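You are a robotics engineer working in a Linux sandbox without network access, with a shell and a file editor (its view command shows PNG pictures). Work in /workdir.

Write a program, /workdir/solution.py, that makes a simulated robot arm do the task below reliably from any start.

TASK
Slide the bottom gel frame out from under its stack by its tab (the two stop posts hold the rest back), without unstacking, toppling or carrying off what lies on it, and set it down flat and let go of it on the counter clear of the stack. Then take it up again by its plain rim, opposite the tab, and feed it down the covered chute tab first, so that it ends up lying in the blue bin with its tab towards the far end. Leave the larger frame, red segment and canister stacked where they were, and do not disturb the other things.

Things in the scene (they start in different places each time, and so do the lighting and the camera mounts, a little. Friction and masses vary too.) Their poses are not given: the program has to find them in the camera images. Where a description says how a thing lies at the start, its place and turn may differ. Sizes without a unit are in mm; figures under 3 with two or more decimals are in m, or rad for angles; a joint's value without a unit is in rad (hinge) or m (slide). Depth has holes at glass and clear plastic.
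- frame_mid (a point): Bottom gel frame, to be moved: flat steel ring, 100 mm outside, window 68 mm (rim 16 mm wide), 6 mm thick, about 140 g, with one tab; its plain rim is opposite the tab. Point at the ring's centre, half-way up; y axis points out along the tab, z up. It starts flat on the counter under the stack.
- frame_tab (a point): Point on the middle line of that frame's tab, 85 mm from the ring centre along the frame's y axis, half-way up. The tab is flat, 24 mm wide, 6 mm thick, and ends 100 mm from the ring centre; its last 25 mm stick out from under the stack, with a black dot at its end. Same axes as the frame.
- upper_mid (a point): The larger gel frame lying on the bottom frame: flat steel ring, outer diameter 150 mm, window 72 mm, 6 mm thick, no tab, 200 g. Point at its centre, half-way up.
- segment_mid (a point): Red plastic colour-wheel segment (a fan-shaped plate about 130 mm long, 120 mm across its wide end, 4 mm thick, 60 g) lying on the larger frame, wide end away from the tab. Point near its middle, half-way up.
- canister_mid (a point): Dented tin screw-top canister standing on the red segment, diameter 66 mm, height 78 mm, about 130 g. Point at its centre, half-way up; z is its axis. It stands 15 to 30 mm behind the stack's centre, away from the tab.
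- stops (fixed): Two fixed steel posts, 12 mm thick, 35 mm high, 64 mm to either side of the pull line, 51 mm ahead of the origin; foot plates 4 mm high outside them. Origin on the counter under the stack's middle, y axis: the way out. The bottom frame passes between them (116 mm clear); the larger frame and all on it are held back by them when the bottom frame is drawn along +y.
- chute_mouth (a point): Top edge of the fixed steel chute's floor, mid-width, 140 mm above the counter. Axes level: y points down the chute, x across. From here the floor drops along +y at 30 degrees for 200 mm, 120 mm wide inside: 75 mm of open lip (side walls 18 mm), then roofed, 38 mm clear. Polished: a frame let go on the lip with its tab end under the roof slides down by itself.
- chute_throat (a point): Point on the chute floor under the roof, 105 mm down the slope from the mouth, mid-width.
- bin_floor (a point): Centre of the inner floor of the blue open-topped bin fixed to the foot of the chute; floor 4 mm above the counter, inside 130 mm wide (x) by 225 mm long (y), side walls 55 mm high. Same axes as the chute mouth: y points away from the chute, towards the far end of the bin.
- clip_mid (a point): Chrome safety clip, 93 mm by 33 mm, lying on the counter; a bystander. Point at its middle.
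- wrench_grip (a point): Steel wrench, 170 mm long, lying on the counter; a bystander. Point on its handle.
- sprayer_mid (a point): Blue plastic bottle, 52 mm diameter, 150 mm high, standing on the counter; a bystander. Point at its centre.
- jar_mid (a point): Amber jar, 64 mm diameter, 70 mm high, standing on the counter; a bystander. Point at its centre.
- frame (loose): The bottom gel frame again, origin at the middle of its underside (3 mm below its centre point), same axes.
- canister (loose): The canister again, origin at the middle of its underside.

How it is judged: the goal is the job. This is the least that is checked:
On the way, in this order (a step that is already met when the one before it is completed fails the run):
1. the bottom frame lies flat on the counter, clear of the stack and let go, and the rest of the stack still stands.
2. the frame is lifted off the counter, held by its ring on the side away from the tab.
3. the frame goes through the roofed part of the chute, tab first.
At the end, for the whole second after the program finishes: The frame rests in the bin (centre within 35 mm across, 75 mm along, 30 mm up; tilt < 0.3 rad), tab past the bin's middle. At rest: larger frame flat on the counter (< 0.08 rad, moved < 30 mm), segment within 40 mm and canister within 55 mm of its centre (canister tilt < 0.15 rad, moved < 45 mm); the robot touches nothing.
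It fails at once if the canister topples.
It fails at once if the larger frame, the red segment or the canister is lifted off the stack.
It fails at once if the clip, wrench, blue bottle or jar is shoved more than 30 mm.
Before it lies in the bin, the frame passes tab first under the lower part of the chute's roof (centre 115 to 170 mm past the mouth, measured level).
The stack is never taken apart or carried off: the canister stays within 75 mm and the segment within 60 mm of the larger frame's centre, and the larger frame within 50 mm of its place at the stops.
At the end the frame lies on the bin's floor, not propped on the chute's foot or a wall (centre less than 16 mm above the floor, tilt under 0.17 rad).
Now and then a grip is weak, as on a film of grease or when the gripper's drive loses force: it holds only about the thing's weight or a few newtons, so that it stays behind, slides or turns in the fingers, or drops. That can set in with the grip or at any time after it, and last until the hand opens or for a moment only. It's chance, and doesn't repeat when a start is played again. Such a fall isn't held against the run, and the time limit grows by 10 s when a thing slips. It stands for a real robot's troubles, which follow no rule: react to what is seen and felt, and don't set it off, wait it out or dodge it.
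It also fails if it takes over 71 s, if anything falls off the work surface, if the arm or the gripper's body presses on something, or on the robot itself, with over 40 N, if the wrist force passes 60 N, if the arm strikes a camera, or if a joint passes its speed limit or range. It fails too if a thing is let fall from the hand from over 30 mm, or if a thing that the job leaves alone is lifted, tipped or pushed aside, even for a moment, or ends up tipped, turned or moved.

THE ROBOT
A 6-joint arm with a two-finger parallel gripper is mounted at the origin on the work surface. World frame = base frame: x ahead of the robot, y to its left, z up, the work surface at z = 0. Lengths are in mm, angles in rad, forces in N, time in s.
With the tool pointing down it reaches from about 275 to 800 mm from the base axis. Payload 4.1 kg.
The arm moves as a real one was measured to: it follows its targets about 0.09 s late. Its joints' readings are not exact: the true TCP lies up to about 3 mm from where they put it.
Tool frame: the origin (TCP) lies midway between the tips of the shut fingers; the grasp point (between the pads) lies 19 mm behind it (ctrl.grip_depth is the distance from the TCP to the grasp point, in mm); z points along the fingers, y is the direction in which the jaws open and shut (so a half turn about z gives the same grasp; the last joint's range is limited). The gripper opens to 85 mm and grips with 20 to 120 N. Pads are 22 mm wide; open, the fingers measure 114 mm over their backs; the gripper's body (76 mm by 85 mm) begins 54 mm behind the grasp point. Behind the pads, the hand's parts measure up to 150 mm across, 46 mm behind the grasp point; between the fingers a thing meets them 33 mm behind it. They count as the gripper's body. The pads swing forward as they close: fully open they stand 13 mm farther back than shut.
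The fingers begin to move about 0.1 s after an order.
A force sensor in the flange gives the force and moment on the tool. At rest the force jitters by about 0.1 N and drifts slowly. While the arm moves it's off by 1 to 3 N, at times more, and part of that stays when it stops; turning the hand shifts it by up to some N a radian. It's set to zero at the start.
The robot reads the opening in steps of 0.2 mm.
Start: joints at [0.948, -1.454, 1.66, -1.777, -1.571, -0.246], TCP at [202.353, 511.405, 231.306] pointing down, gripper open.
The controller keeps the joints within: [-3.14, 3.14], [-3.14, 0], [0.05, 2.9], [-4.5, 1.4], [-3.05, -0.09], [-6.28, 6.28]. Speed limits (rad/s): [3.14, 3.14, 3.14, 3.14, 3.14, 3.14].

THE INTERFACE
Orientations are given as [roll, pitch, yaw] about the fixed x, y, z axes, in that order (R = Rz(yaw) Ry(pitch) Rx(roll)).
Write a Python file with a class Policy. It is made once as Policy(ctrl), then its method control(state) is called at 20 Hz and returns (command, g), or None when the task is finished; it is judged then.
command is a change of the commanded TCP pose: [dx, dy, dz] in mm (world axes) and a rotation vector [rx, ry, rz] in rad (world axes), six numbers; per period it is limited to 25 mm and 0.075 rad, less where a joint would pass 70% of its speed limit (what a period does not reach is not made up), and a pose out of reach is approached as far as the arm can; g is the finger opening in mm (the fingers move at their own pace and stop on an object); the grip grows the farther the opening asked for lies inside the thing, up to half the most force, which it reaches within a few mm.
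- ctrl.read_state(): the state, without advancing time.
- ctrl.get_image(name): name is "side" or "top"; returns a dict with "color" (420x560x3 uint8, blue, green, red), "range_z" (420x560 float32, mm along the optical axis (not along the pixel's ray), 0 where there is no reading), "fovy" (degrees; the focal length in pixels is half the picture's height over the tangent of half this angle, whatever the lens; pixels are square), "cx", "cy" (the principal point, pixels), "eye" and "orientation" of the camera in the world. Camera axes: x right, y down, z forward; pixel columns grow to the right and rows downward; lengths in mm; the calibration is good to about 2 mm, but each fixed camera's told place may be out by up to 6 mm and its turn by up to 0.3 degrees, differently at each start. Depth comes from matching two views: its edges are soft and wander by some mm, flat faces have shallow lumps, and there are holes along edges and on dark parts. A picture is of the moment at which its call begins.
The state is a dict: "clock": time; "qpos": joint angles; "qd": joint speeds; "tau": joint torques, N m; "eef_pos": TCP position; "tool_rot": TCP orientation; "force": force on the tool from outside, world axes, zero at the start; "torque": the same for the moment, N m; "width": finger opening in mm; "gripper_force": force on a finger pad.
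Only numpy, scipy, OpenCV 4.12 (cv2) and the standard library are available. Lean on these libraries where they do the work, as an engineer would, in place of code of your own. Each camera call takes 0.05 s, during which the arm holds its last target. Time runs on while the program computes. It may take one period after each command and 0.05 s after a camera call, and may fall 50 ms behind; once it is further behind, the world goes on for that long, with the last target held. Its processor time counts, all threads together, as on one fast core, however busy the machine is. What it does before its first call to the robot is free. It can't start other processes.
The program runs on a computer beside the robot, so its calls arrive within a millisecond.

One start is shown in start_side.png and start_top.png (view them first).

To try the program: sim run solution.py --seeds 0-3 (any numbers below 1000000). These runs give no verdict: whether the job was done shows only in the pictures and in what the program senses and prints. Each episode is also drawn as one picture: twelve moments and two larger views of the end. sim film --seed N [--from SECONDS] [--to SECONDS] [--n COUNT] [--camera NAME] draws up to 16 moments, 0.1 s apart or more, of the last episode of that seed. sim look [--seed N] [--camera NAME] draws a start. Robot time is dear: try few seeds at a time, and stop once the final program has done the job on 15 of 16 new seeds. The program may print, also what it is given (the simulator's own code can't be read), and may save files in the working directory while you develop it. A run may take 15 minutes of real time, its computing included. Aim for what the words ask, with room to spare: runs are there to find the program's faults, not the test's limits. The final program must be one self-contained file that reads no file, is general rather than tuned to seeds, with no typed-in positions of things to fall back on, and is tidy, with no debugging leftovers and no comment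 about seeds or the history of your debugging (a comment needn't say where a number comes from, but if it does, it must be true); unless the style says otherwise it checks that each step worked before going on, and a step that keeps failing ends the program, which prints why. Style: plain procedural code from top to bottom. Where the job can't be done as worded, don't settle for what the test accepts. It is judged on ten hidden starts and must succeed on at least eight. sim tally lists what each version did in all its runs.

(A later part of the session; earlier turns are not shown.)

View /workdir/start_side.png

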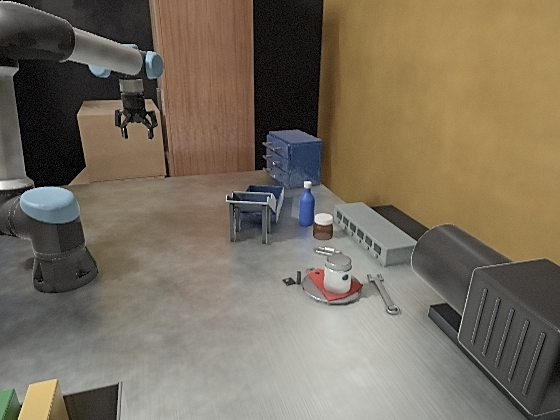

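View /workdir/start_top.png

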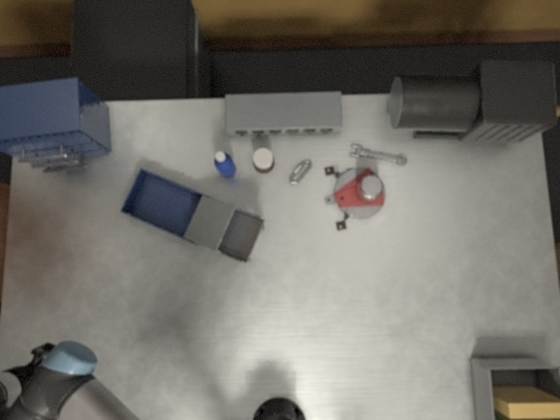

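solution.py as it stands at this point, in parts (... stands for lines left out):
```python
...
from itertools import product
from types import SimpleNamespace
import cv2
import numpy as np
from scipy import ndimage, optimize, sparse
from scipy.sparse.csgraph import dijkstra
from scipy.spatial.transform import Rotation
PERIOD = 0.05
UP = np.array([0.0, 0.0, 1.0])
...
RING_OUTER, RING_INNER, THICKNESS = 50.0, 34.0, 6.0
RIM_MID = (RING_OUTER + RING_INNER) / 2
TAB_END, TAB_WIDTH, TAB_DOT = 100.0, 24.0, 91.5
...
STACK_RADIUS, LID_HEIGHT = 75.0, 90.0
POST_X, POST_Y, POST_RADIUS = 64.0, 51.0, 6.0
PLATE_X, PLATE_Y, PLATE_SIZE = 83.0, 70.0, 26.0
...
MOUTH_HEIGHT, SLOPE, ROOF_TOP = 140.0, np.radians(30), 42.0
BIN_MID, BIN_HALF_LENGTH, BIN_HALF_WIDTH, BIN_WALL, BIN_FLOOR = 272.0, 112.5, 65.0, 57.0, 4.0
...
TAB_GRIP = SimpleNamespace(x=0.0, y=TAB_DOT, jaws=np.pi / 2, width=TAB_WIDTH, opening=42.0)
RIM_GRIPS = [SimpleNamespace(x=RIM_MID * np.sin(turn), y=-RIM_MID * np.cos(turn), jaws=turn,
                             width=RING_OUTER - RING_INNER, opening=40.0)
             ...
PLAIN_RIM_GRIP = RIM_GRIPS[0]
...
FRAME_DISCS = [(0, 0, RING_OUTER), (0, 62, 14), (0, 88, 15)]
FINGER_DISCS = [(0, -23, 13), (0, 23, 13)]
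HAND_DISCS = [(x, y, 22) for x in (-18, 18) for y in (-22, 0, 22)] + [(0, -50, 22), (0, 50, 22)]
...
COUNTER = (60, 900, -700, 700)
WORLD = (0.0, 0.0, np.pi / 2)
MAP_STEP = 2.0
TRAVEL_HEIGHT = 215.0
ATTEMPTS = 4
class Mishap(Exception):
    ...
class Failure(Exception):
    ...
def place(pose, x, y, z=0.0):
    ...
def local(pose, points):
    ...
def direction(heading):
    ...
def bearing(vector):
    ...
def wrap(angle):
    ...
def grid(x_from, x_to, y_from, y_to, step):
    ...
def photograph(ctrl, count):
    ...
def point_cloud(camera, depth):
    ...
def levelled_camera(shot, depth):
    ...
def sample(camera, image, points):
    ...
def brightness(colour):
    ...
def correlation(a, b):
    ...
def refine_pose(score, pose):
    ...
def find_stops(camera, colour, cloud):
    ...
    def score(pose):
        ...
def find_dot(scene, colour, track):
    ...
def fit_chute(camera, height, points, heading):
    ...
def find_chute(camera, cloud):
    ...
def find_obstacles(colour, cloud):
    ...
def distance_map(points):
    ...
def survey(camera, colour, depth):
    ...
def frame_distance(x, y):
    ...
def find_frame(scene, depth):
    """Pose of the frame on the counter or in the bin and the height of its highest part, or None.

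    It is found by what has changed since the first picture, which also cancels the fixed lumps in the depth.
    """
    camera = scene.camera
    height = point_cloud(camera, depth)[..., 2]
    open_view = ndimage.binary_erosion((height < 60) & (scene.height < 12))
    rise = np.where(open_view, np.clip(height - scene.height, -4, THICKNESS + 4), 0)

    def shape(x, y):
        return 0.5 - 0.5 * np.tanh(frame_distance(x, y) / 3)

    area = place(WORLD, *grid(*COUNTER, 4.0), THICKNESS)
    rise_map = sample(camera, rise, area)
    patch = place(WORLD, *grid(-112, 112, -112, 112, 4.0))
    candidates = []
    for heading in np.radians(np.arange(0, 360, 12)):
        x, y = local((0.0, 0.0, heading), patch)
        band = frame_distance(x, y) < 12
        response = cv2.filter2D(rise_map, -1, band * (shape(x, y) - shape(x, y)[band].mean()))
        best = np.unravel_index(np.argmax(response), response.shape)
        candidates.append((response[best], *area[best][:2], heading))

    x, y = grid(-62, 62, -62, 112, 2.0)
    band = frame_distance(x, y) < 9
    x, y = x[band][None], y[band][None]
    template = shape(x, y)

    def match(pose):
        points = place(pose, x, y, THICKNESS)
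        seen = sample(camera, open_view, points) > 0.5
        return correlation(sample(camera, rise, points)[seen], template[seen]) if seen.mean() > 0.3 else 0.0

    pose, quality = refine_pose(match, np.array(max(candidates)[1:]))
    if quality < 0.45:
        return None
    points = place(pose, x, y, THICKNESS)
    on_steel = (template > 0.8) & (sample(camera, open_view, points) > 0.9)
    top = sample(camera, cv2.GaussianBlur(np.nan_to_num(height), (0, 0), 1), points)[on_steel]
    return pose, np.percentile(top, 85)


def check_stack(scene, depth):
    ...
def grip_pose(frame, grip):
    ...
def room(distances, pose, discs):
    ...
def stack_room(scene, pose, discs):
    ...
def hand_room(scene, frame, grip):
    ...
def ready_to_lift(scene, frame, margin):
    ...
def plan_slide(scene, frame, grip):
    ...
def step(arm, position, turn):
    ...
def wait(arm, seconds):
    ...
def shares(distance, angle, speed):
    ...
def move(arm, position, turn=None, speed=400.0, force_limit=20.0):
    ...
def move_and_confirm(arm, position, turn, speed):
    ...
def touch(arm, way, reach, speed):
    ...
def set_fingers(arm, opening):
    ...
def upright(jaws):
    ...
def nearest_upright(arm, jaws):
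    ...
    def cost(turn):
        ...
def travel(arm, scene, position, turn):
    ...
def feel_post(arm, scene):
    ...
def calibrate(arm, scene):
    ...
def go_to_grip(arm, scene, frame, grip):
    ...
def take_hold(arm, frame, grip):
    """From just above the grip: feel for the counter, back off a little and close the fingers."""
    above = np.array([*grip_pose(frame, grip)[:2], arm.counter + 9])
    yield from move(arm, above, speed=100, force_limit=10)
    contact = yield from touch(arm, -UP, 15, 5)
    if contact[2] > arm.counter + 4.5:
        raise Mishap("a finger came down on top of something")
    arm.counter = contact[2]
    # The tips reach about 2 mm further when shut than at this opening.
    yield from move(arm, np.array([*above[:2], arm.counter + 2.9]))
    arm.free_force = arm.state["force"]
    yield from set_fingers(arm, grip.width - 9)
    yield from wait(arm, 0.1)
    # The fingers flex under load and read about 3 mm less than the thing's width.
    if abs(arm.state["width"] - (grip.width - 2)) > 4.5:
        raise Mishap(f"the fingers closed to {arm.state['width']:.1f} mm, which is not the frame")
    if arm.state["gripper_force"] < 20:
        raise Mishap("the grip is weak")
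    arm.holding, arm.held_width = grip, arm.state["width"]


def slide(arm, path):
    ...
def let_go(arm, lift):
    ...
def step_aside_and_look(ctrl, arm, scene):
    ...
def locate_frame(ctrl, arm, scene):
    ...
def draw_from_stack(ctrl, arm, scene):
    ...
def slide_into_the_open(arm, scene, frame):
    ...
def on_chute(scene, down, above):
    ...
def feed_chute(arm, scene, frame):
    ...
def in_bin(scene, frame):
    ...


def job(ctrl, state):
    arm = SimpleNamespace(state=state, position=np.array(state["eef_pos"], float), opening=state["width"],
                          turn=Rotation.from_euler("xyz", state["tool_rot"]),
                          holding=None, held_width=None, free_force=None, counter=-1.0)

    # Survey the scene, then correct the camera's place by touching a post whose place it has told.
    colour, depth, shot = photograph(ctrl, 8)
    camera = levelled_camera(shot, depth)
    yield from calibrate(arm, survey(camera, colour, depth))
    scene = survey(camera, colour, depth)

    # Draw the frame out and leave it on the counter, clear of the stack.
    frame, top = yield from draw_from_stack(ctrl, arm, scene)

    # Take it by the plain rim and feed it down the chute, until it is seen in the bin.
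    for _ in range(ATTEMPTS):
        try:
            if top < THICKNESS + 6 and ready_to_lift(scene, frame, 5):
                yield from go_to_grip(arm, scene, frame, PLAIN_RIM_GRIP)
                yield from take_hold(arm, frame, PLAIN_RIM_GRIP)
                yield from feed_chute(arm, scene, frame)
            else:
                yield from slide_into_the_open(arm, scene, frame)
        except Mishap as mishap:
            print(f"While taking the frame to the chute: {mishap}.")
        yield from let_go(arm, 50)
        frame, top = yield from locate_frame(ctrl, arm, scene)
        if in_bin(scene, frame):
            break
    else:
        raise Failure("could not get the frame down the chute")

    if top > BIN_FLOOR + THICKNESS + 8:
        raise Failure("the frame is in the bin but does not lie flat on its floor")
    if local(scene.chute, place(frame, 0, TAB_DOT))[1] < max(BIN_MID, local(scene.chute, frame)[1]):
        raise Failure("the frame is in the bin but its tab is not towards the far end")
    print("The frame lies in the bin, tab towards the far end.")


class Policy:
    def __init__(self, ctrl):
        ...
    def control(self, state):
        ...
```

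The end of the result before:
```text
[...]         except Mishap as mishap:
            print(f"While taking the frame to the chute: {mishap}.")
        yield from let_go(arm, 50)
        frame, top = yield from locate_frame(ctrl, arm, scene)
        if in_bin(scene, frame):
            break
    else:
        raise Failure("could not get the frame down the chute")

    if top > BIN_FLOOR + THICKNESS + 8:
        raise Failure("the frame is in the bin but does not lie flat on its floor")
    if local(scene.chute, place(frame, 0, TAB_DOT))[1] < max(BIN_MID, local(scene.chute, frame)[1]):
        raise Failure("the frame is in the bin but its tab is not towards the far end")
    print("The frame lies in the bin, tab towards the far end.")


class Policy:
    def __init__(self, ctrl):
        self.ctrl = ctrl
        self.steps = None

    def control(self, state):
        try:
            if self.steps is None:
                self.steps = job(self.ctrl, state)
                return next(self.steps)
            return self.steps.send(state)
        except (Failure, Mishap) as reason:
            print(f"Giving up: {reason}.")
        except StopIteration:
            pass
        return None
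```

```bash
cd /workdir; python3 - <<'E'
s=open('solution.py').read()
s=s.replace('''    if abs(arm.state["width"] - (grip.width - 2)) > 4.5:''','''    if not -6.5 < arm.state["width"] - grip.width < 2.5:''')
s=s.replace("by touching a post whose place it has told.","by touching one of the stop posts.")
open('solution.py','w').write(s)
E
sed -n 311,460p solution.py; sim run solution.py --seeds 1000-1007
```

```text

    x, y = grid(-62, 62, -62, 112, 2.0)
    band = frame_distance(x, y) < 9
    x, y = x[band][None], y[band][None]
    template = shape(x, y)

    def match(pose):
        points = place(pose, x, y, THICKNESS)
        seen = sample(camera, open_view, points) > 0.5
        return correlation(sample(camera, rise, points)[seen], template[seen]) if seen.mean() > 0.3 else 0.0

    pose, quality = refine_pose(match, np.array(max(candidates)[1:]))
    if quality < 0.45:
        return None
    points = place(pose, x, y, THICKNESS)
    on_steel = (template > 0.8) & (sample(camera, open_view, points) > 0.9)
    top = sample(camera, cv2.GaussianBlur(np.nan_to_num(height), (0, 0), 1), points)[on_steel]
    return pose, np.percentile(top, 85)


def check_stack(scene, depth):
    """The canister's lid must still be seen at its full height over the stack."""
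    cloud = point_cloud(scene.camera, depth)
    lid = (np.hypot(*local(scene.stops, cloud)) < STACK_RADIUS + 15) & (np.abs(cloud[..., 2] - LID_HEIGHT) < 10)
    if lid.sum() < 150:
        raise Failure("the canister no longer stands on the stack")


# ---------------------------------------------------------------- planning

# The functions down to `ready_to_lift` take one planar pose, or many as an array of shape (3, ...).

def grip_pose(frame, grip):
    """Planar pose of the hand, with the heading along the jaws, for a grip on the frame."""
    point = place(frame, grip.x, grip.y)
    return np.array([point[..., 0], point[..., 1], frame[2] + grip.jaws])


def room(distances, pose, discs):
    """The least gap between a shape, given as discs (x, y, radius) in the pose's axes, and the mapped things."""
    gaps = []
    for x, y, radius in discs:
        cells = np.round((place(pose, x, y)[..., :2] - COUNTER[::2]) / MAP_STEP).astype(int)
        cells = np.clip(cells, 0, np.array(distances.shape) - 1)
        gaps.append(distances[cells[..., 0], cells[..., 1]] - radius)
    return np.min(gaps, axis=0)


def stack_room(scene, pose, discs):
    """The least gap between a shape, given as discs, and the larger frame."""
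    return np.min([np.hypot(*local(scene.stops, place(pose, x, y))) - radius for x, y, radius in discs],
                  axis=0) - STACK_RADIUS


def hand_room(scene, frame, grip):
    """The gap between the hand, down on the counter for this grip, and the nearest thing or the edge of its reach."""
    hand = grip_pose(frame, grip)
    reach = np.hypot(hand[0], hand[1])
    return np.min([room(scene.to_tall, hand, HAND_DISCS), room(scene.to_anything, hand, FINGER_DISCS),
                   stack_room(scene, hand, FINGER_DISCS), reach - 300, 770 - reach], axis=0)


def ready_to_lift(scene, frame, margin):
    """Whether the frame is clear of the stack and of all else, with room for the hand at its plain rim."""
    return ((stack_room(scene, frame, FRAME_DISCS) > 30 + margin)
            & (room(scene.to_anything, frame, FRAME_DISCS) > margin)
            & (hand_room(scene, frame, PLAIN_RIM_GRIP) > margin))


def plan_slide(scene, frame, grip):
    """Poses along which to slide the frame with this grip to where it can be lifted, or None if there is no way.

    It is the cheapest path through a lattice of poses; tight places and the way under the stack cost extra.
    """
    steps = np.array([10.0, 10.0, np.radians(10)])
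    shape = np.array([49, 49, 23])
    x, y, turn = (np.moveaxis(np.indices(shape), 0, -1) - shape // 2).reshape(-1, 3).T * steps[:, None]
    centres = place((*frame[:2], scene.stops[2]), x, y)
    poses = np.array([centres[:, 0], centres[:, 1], frame[2] + turn])
    start = len(turn) // 2

    hand_gap = hand_room(scene, poses, grip)
    frame_gap = room(scene.to_anything, poses, FRAME_DISCS)
    stack_gap = stack_room(scene, poses, FRAME_DISCS)
    free = np.all([gap >= min(gap[start] - 1, 3) for gap in (hand_gap, frame_gap, stack_gap)], axis=0)
    toll = (1 + (np.maximum(25 - hand_gap, 0) / 4) ** 2 + (np.maximum(15 - frame_gap, 0) / 4) ** 2
            + 3 * (stack_gap < 10))

    nodes = np.arange(len(turn)).reshape(shape)
    tails, heads, costs = [], [], []
    for shift in (shift for shift in product((-1, 0, 1), repeat=3) if shift > (0, 0, 0)):
        tail, head = nodes[1:-1, 1:-1, 1:-1].ravel(), np.roll(nodes, shift, (0, 1, 2))[1:-1, 1:-1, 1:-1].ravel()
        usable = free[tail] & free[head]
        tails.append(tail[usable])
        heads.append(head[usable])
        costs.append(np.linalg.norm(shift * steps * [1, 1, TAB_END]) * (toll[tails[-1]] + toll[heads[-1]]))
    graph = sparse.csr_matrix((np.concatenate(costs), (np.concatenate(tails), np.concatenate(heads))),
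                              shape=(nodes.size, nodes.size))
    cost, previous = dijkstra(graph, directed=False, indices=start, return_predecessors=True)
    cost[~(ready_to_lift(scene, poses, 20) & (hand_gap > 15))] = np.inf
    if np.isinf(cost.min()):
        return None
    path = [np.argmin(cost)]
    while path[-1] != start:
        path.append(previous[path[-1]])
    return ndimage.gaussian_filter1d(poses.T[[start] * 4 + path[::-1] + [path[0]] * 4], 1.0, axis=0)


# ---------------------------------------------------------------- moving the arm

def step(arm, position, turn):
    """One control period towards a TCP pose. Raises a Mishap if what the hand holds has left it."""
    shift, swing = position - arm.position, (turn * arm.turn.inv()).as_rotvec()
    excess = max(1.0, np.linalg.norm(shift) / 24, np.linalg.norm(swing) / 0.07)
    arm.position, arm.turn = arm.position + shift / excess, Rotation.from_rotvec(swing / excess) * arm.turn
    command = np.concatenate([shift, swing]) / excess
    arm.state = yield command, arm.opening
    if arm.holding and arm.state["width"] < arm.held_width - 3:
        arm.holding = None
        raise Mishap("the frame slipped out of the fingers")


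def wait(arm, seconds):
    for _ in range(round(seconds / PERIOD)):
        yield from step(arm, arm.position, arm.turn)


def shares(distance, angle, speed):
    """The share of a smooth move that is done after each period; `speed` is its top speed."""
    seconds = np.pi / 2 * max(distance / speed, angle / 1.15, 0.12)
    count = int(np.ceil(seconds / PERIOD))
    return (1 - np.cos(np.pi * np.arange(1, count + 1) / count)) / 2


def move(arm, position, turn=None, speed=400.0, force_limit=20.0):
    """A straight move that is given up, with a step back, if the tool runs into something."""
    start, start_turn, start_force = arm.position, arm.turn, arm.state["force"]
    swing = np.zeros(3) if turn is None else (turn * start_turn.inv()).as_rotvec()
    trail = [(start, start_turn)] * 4
    for share in shares(np.linalg.norm(position - start), np.linalg.norm(swing), speed):
        trail.append((start + share * (position - start), Rotation.from_rotvec(share * swing) * start_turn))
        yield from step(arm, *trail[-1])
        push = arm.state["force"] - start_force
        if np.linalg.norm(push) > force_limit and push @ (position - start) < 0:
            for _ in range(4):
                yield from step(arm, *trail[-5])
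            raise Mishap("the hand ran into something")


def move_and_confirm(arm, position, turn, speed):
seed 1000: ran (43.16 s, 0.66 s of it while the program computed)
  peaks (forces smoothed over 0.04 s; joint_speed as a share of its limit): {'wrist_N': 8.64, 'joint_speed': 0.56}
  printed:
    While taking the frame to the chute: the frame slipped out of the fingers.
    The frame lies in the bin, tab towards the far end.
seed 1001: ran (33.89 s, 0.49 s of it while the program computed)
  peaks (forces smoothed over 0.04 s; joint_speed as a share of its limit): {'wrist_N': 10.19, 'joint_speed': 0.57}
  printed:
    The frame lies in the bin, tab towards the far end.
seed 1002: ran (53.97 s, 1.02 s of it while the program computed)
  peaks (forces smoothed over 0.04 s; joint_speed as a share of its limit): {'wrist_N': 9.9, 'joint_speed': 0.63}
  printed:
    While drawing the frame out: the frame slipped out of the fingers.
    While drawing the frame out: the frame slipped out of the fingers.
    The frame lies in the bin, tab towards the far end.
seed 1003: ran (34.08 s, 0.48 s of it while the program computed)
  peaks (forces smoothed over 0.04 s; joint_speed as a share of its limit): {'wrist_N': 10.36, 'joint_speed': 0.55}
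  printed:
    The frame lies in the bin, tab towards the far end.
seed 1004: ran (33.16 s, 0.51 s of it while the program computed)
  peaks (forces smoothed over 0.04 s; joint_speed as a share of its limit): {'wrist_N': 7.26, 'joint_speed': 0.54}
  printed:
    The frame lies in the bin, tab towards the far end.
seed 1005: ran (33.56 s, 0.51 s of it while the program computed)
  peaks (forces smoothed over 0.04 s; joint_speed as a share of its limit): {'wrist_N': 11.45, 'joint_speed': 0.59}
  printed:
    The frame lies in the bin, tab towards the far end.
seed 1006: ran (34.23 s, 0.43 s of it while the program computed)
  peaks (forces smoothed over 0.04 s; joint_speed as a share of its limit): {'wrist_N': 11.03, 'joint_speed': 0.58}
  printed:
    The frame lies in the bin, tab towards the far end.
seed 1007: ran (33.95 s, 0.55 s of it while the program computed)
  peaks (forces smoothed over 0.04 s; joint_speed as a share of its limit): {'wrist_N': 11.97, 'joint_speed': 0.54}
  printed:
    The frame lies in the bin, tab towards the far end.
seed 1000 drawn, picture: /workdir/pics/film_84_1000.png
seed 1001 drawn, picture: /workdir/pics/film_84_1001.png
seed 1002 drawn, picture: /workdir/pics/film_84_1002.png
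seed 1003 drawn, picture: /workdir/pics/film_84_1003.png
seed 1004 drawn, picture: /workdir/pics/film_84_1004.png
seed 1005 drawn, picture: /workdir/pics/film_84_1005.png
seed 1006 drawn, picture: /workdir/pics/film_84_1006.png
seed 1007 drawn, picture: /workdir/pics/film_84_1007.png
8 run
```

```bash
cd /workdir; sim run solution.py --seeds 1008-1015; python3 - <<'E'
import cv2,glob,numpy as np
T=[]
for n in range(1000,1016):
    i=cv2.imread(sorted(glob.glob(f'/workdir/pics/film_*_{n}.png'))[-1])[675+100:675+340,40:500].copy()
    i=np.clip(i*(130/np.median(i)),0,255).astype(np.uint8); cv2.putText(i,str(n),(5,230),0,.6,(0,255,255),2); T.append(i)
cv2.imwrite('/workdir/a.png',np.vstack([np.hstack(T[i:i+4]) for i in range(0,16,4)]))
E
```

View /workdir/a.png

View /workdir/pics/film_84_1002.png

```text
seed 1008: ran (34.71 s, 0.51 s of it while the program computed)
  peaks (forces smoothed over 0.04 s; joint_speed as a share of its limit): {'wrist_N': 9.06, 'joint_speed': 0.52}
  printed:
    The frame lies in the bin, tab towards the far end.
seed 1009: ran (34.0 s, 0.45 s of it while the program computed)
  peaks (forces smoothed over 0.04 s; joint_speed as a share of its limit): {'wrist_N': 13.81, 'joint_speed': 0.58}
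  printed:
    The frame lies in the bin, tab towards the far end.
seed 1010: ran (34.33 s, 0.43 s of it while the program computed)
  peaks (forces smoothed over 0.04 s; joint_speed as a share of its limit): {'wrist_N': 7.03, 'joint_speed': 0.53}
  printed:
    The frame lies in the bin, tab towards the far end.
seed 1011: ran (35.49 s, 0.44 s of it while the program computed)
  peaks (forces smoothed over 0.04 s; joint_speed as a share of its limit): {'wrist_N': 14.02, 'joint_speed': 0.64}
  printed:
    The frame lies in the bin, tab towards the far end.
seed 1012: ran (34.62 s, 0.52 s of it while the program computed)
  peaks (forces smoothed over 0.04 s; joint_speed as a share of its limit): {'wrist_N': 11.29, 'joint_speed': 0.62}
  printed:
    The frame lies in the bin, tab towards the far end.
seed 1013: ran (34.77 s, 0.47 s of it while the program computed)
  peaks (forces smoothed over 0.04 s; joint_speed as a share of its limit): {'wrist_N': 9.08, 'joint_speed': 0.54}
  printed:
    The frame lies in the bin, tab towards the far end.
seed 1014: ran (34.08 s, 0.47 s of it while the program computed)
  peaks (forces smoothed over 0.04 s; joint_speed as a share of its limit): {'wrist_N': 10.13, 'joint_speed': 0.59}
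  printed:
    The frame lies in the bin, tab towards the far end.
seed 1015: ran (16.53 s, 0.33 s of it while the program computed)
  peaks (forces smoothed over 0.04 s; joint_speed as a share of its limit): {'wrist_N': 6.31, 'joint_speed': 0.5}
  printed:
    While drawing the frame out: the frame slipped out of the fingers.
    Giving up: the frame lies where the hand cannot get it out.
seed 1008 drawn, picture: /workdir/pics/film_92_1008.png
seed 1009 drawn, picture: /workdir/pics/film_92_1009.png
seed 1010 drawn, picture: /workdir/pics/film_92_1010.png
seed 1011 drawn, picture: /workdir/pics/film_92_1011.png
seed 1012 drawn, picture: /workdir/pics/film_92_1012.png
seed 1013 drawn, picture: /workdir/pics/film_92_1013.png
seed 1014 drawn, picture: /workdir/pics/film_92_1014.png
seed 1015 drawn, picture: /workdir/pics/film_92_1015.png
8 run
```

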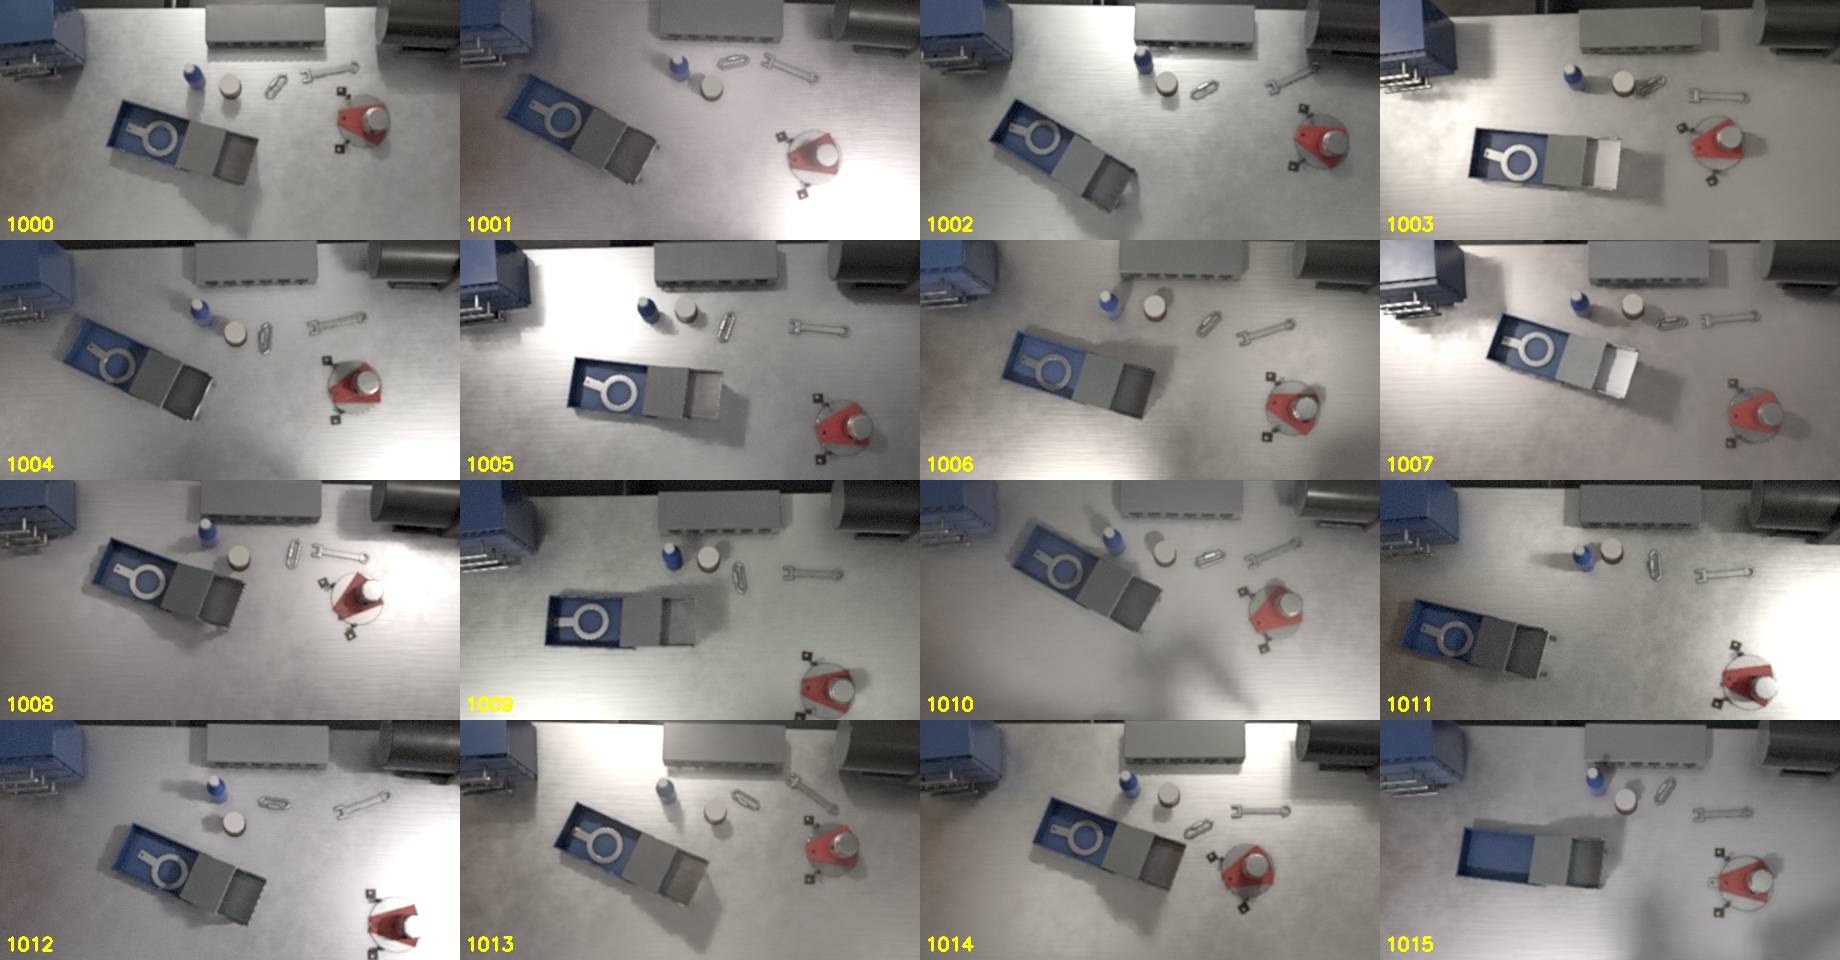

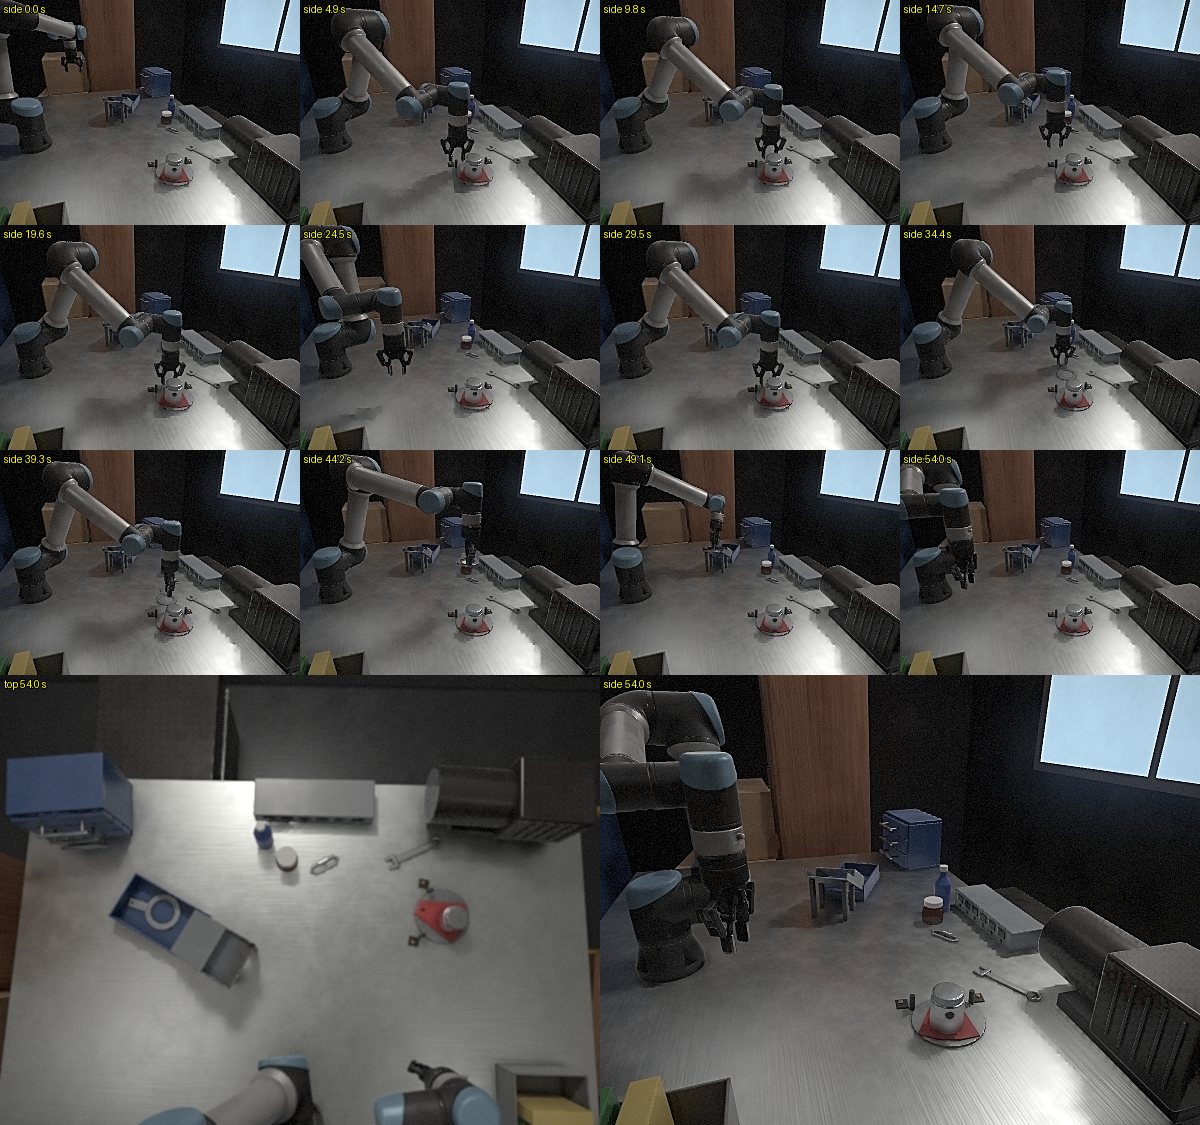

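```bash
cd /workdir; cat > v7.py <<'E'
import solution as S, numpy as np, pickle,glob,sys
from solution import *
q=[]; orig=S.refine_pose
def rp(sc,p): r=orig(sc,p); q.append(r[1]); return r
S.refine_pose=rp
fp=0;n=0;Q=[];miss=0;QF=[]
for f in sorted(glob.glob('d2/*.pkl')):
    sc,c,d=pickle.load(open(f,'rb')); r=find_frame(sc,d); P=point_cloud(sc.camera,d)
    if r is None: miss+=1
    else: Q.append(round(q[-1],2))
    d2=d.copy()
    if r is not None and q[-1]>.7:
        m=frame_distance(*local(r[0],P))<14
        dz=(P[...,2]-sc.height)/(sc.camera.eye[2]-P[...,2])*d
        d2[m]=(d+dz+np.random.randn(*d.shape)*1.3)[m]
    r2=find_frame(sc,d2); n+=1; QF.append(round(q[-1],2))
    if r2 is not None: fp+=1; print(f,r2[0].round(1),round(r2[1],1),round(q[-1],2),round(stack_room(sc,r2[0],FRAME_DISCS)))
print(n,'false',fp,'none',miss,sorted(Q)[:12],sorted(QF)[-8:])
E
python3 v7.py
```

```text
d2/432_0.pkl [ 217.9 -329.4    4.2] 9.7 0.5 111
d2/459_0.pkl [135.3  37.9   4. ] 10.7 0.55 282
d2/459_1.pkl [135.2  38.3   4. ] 10.8 0.55 283
d2/489_0.pkl [134.6  -8.    3.8] 9.3 0.56 394
d2/491_3.pkl [ 476.9 -258.6    5.7] 6.8 0.48 -88
d2/517_0.pkl [ 506.7 -159.9    1.9] 7.3 0.6 -63
d2/517_2.pkl [ 525.8 -184.4    2.6] 6.6 0.49 -88
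d2/519_0.pkl [ 155.7 -371.2    2.4] 11.9 0.48 243
d2/527_1.pkl [143.3  15.4   3.8] 10.5 0.55 391
d2/527_2.pkl [ 148.9 -296.3    5.6] 9.1 0.53 219
d2/556_0.pkl [ 186.5 -348.     4.3] 10.6 0.49 246
d2/557_0.pkl [ 180.5 -271.6    5.9] 6.1 0.45 207
d2/557_1.pkl [138.   36.4   1.3] 9.3 0.45 398
d2/564_0.pkl [ 579.1 -357.6    5.7] 10.6 0.62 -87
d2/564_2.pkl [143.5   5.8   1. ] 10.4 0.52 455
d2/564_4.pkl [140.6   3.1   3.8] 10.8 0.51 455
d2/577_0.pkl [139.7  42.6   4. ] 9.6 0.58 402
d2/587_0.pkl [139.4  23.7   4. ] 9.4 0.49 446
d2/587_1.pkl [138.2  23.    1.2] 9.5 0.55 447
d2/611_1.pkl [132.2  46.3   4. ] 9.6 0.46 435
52 false 20 none 2 [np.float64(0.6), np.float64(0.62), np.float64(0.79), np.float64(0.79), np.float64(0.81), np.float64(0.82), np.float64(0.82), np.float64(0.82), np.float64(0.82), np.float64(0.83), np.float64(0.83), np.float64(0.83)] [np.float64(0.55), np.float64(0.55), np.float64(0.55), np.float64(0.55), np.float64(0.56), np.float64(0.58), np.float64(0.6), np.float64(0.62)]
```

```bash
cd /workdir; python3 - <<'E'
s=open('solution.py').read()
s=s.replace('''    open_view = ndimage.binary_erosion((height < 60) & (scene.height < 12))
''','''    # The arm's edges are blurred over several pixels, which must not be taken for something flat.
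    near_arm = ndimage.binary_dilation(height > scene.height + 80, iterations=8)
    open_view = ndimage.binary_erosion((height < 60) & (np.abs(scene.height) < 12)) & ~near_arm
''').replace("quality < 0.45","quality < 0.65")
open('solution.py','w').write(s)
a=s.replace("    arm.state = yield command, arm.opening\n","""    if arm.holding and 'T' not in globals(): globals()['T']=arm.state['clock']
    drop = arm.holding and 0<=arm.state['clock']-T<0.9
    arm.state = yield command, 26 if drop else arm.opening
""")
open('inj_tab.py','w').write(a)
E
python3 v7.py; sim run inj_tab.py --seeds 1015
```

```text
52 false 0 none 4 [np.float64(0.79), np.float64(0.79), np.float64(0.81), np.float64(0.82), np.float64(0.82), np.float64(0.82), np.float64(0.82), np.float64(0.83), np.float64(0.83), np.float64(0.83), np.float64(0.83), np.float64(0.83)] [np.float64(0.41), np.float64(0.42), np.float64(0.44), np.float64(0.47), np.float64(0.48), np.float64(0.49), np.float64(0.6), np.float64(0.62)]
seed 1015: ran (42.67 s, 0.77 s of it while the program computed)
  peaks (forces smoothed over 0.04 s; joint_speed as a share of its limit): {'wrist_N': 9.79, 'joint_speed': 0.53}
  printed:
    While drawing the frame out: the frame slipped out of the fingers.
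    The frame lies in the bin, tab towards the far end.
seed 1015 drawn, picture: /workdir/pics/film_93_1015.png
1 run
```

```bash
cd /workdir; sim run solution.py --seeds 2000-2007 | grep -v -E "drawn|printed"; sim run solution.py --seeds 2008-2015 | grep -v -E "drawn,|printed"; python3 - <<'E'
import cv2,glob,numpy as np
T=[]
for n in range(2000,2016):
    i=cv2.imread(sorted(glob.glob(f'/workdir/pics/film_*_{n}.png'))[-1])[675+100:675+360,40:500].copy()
    i=np.clip(i*(130/np.median(i)),0,255).astype(np.uint8); cv2.putText(i,str(n),(5,250),0,.6,(0,255,255),2); T.append(i)
cv2.imwrite('/workdir/a.png',np.vstack([np.hstack(T[i:i+4]) for i in range(0,16,4)]))
E
sim tally; grep -n -E "log\(|dump|INJ|seed|open\(" solution.py
```

View /workdir/a.png

```text
seed 2000: ran (37.1 s, 0.5 s of it while the program computed)
  peaks (forces smoothed over 0.04 s; joint_speed as a share of its limit): {'wrist_N': 8.39, 'joint_speed': 0.56}
    The frame lies in the bin, tab towards the far end.
seed 2001: ran (35.13 s, 0.47 s of it while the program computed)
  peaks (forces smoothed over 0.04 s; joint_speed as a share of its limit): {'wrist_N': 7.73, 'joint_speed': 0.51}
    The frame lies in the bin, tab towards the far end.
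seed 2002: ran (35.92 s, 0.47 s of it while the program computed)
  peaks (forces smoothed over 0.04 s; joint_speed as a share of its limit): {'wrist_N': 8.43, 'joint_speed': 0.59}
    The frame lies in the bin, tab towards the far end.
seed 2003: ran (33.14 s, 0.49 s of it while the program computed)
  peaks (forces smoothed over 0.04 s; joint_speed as a share of its limit): {'wrist_N': 9.81, 'joint_speed': 0.55}
    The frame lies in the bin, tab towards the far end.
seed 2004: ran (35.32 s, 0.47 s of it while the program computed)
  peaks (forces smoothed over 0.04 s; joint_speed as a share of its limit): {'wrist_N': 8.19, 'joint_speed': 0.62}
    The frame lies in the bin, tab towards the far end.
seed 2005: ran (33.76 s, 0.51 s of it while the program computed)
  peaks (forces smoothed over 0.04 s; joint_speed as a share of its limit): {'wrist_N': 11.33, 'joint_speed': 0.61}
    The frame lies in the bin, tab towards the far end.
seed 2006: ran (35.4 s, 0.55 s of it while the program computed)
  peaks (forces smoothed over 0.04 s; joint_speed as a share of its limit): {'wrist_N': 7.88, 'joint_speed': 0.59}
    The frame lies in the bin, tab towards the far end.
seed 2007: ran (36.64 s, 0.49 s of it while the program computed)
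  peaks (forces smoothed over 0.04 s; joint_speed as a share of its limit): {'wrist_N': 7.88, 'joint_speed': 0.67}
    The frame lies in the bin, tab towards the far end.
8 run
seed 2008: ran (34.81 s, 0.51 s of it while the program computed)
  peaks (forces smoothed over 0.04 s; joint_speed as a share of its limit): {'wrist_N': 8.0, 'joint_speed': 0.61}
    The frame lies in the bin, tab towards the far end.
seed 2009: ran (34.18 s, 0.47 s of it while the program computed)
  peaks (forces smoothed over 0.04 s; joint_speed as a share of its limit): {'wrist_N': 12.89, 'joint_speed': 0.58}
    The frame lies in the bin, tab towards the far end.
seed 2010: ran (36.73 s, 0.48 s of it while the program computed)
  peaks (forces smoothed over 0.04 s; joint_speed as a share of its limit): {'wrist_N': 10.03, 'joint_speed': 0.57}
    The frame lies in the bin, tab towards the far end.
seed 2011: ran (47.48 s, 0.68 s of it while the program computed)
  peaks (forces smoothed over 0.04 s; joint_speed as a share of its limit): {'wrist_N': 9.96, 'joint_speed': 0.54}
    While drawing the frame out: the frame slipped out of the fingers.
    The frame lies in the bin, tab towards the far end.
seed 2012: ran (34.87 s, 0.52 s of it while the program computed)
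  peaks (forces smoothed over 0.04 s; joint_speed as a share of its limit): {'wrist_N': 11.74, 'joint_speed': 0.65}
    The frame lies in the bin, tab towards the far end.
seed 2013: ran (33.37 s, 0.47 s of it while the program computed)
  peaks (forces smoothed over 0.04 s; joint_speed as a share of its limit): {'wrist_N': 10.0, 'joint_speed': 0.58}
    The frame lies in the bin, tab towards the far end.
seed 2014: ran (34.49 s, 0.54 s of it while the program computed)
  peaks (forces smoothed over 0.04 s; joint_speed as a share of its limit): {'wrist_N': 8.61, 'joint_speed': 0.51}
    The frame lies in the bin, tab towards the far end.
seed 2015: ran (34.37 s, 0.52 s of it while the program computed)
  peaks (forces smoothed over 0.04 s; joint_speed as a share of its limit): {'wrist_N': 9.38, 'joint_speed': 0.53}
    The frame lies in the bin, tab towards the far end.
8 run
versions 1-3: 13 runs
version 4, dev.py: 3 runs, on seeds 0-2; peak wrist force 27 N, highest fall 17 mm, largest shift of a thing to be left alone 10 mm
version 5, dev.py: 6 runs, on seeds 3-8; peak wrist force 15 N, highest fall 16 mm, largest shift of a thing to be left alone 10 mm
version 6, inj.py: 6 runs, on seeds 10-15; peak wrist force 22 N, highest fall 142 mm, largest shift of a thing to be left alone 29 mm
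version 7, cap.py: 28 runs, on seeds 12-39; peak wrist force 0 N, highest fall 0 mm, largest shift of a thing to be left alone 0 mm
version 8, dev.py: 8 runs, on seeds 12-13,28-33; peak wrist force 12 N, highest fall 16 mm, largest shift of a thing to be left alone 10 mm
version 9, inj_tab.py: 3 runs, on seeds 40-42; peak wrist force 18 N, highest fall 16 mm, largest shift of a thing to be left alone 10 mm
version 10, inj_ch.py: 4 runs, on seeds 43-46; peak wrist force 16 N, highest fall 56 mm, largest shift of a thing to be left alone 9 mm
version 11, inj_blk.py: 1 runs, on seeds 47; peak wrist force 16 N, highest fall 11 mm, largest shift of a thing to be left alone 10 mm
version 12, inj_tab.py: 4 runs, on seeds 40,42,48-49; peak wrist force 16 N, highest fall 14 mm, largest shift of a thing to be left alone 10 mm
version 13, solution.py: 16 runs, on seeds 1000-1015; peak wrist force 14 N, highest fall 17 mm, largest shift of a thing to be left alone 10 mm
version 14, inj_tab.py: 1 runs, on seeds 1015; peak wrist force 10 N, highest fall 12 mm, largest shift of a thing to be left alone 9 mm
version 15, solution.py as it stands: 16 runs, on seeds 2000-2015; peak wrist force 13 N, highest fall 17 mm, largest shift of a thing to be left alone 10 mm
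140:    return np.log(colour.mean(axis=2) + 8)
676:def slide_into_the_open(arm, scene, frame):
760:                yield from slide_into_the_open(arm, scene, frame)
```

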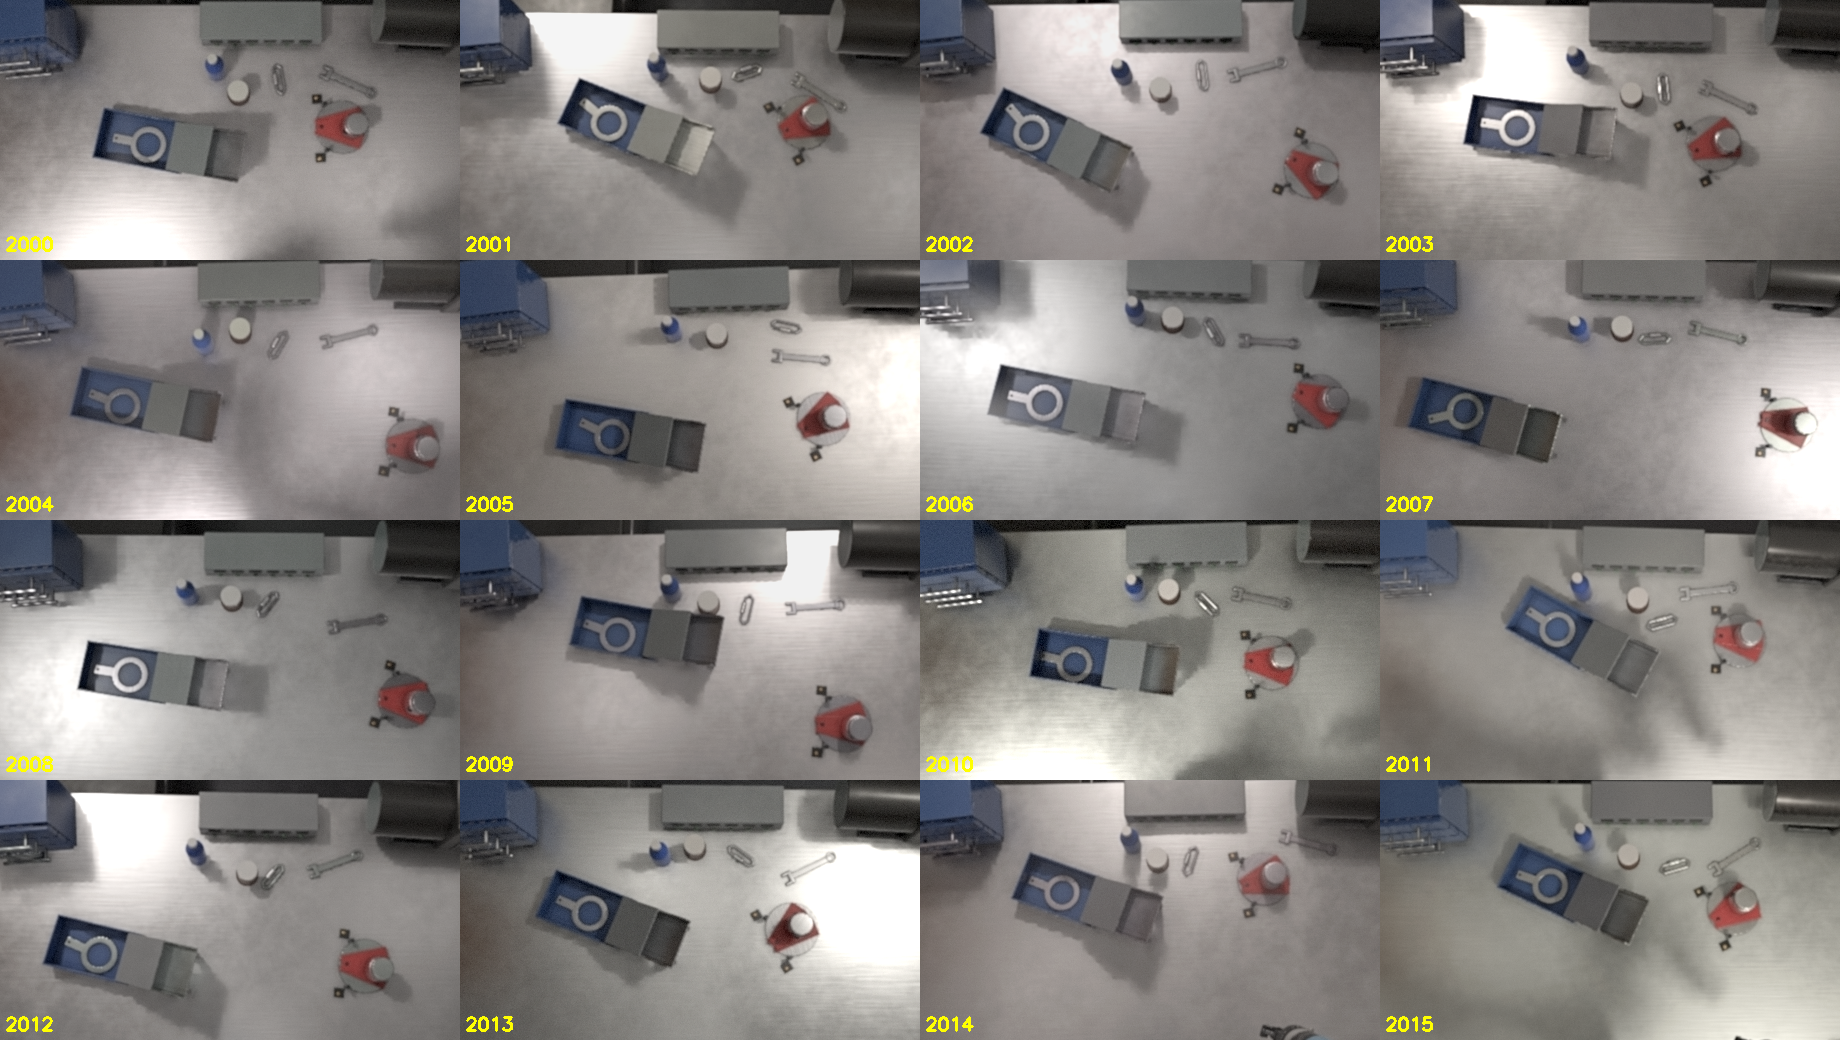

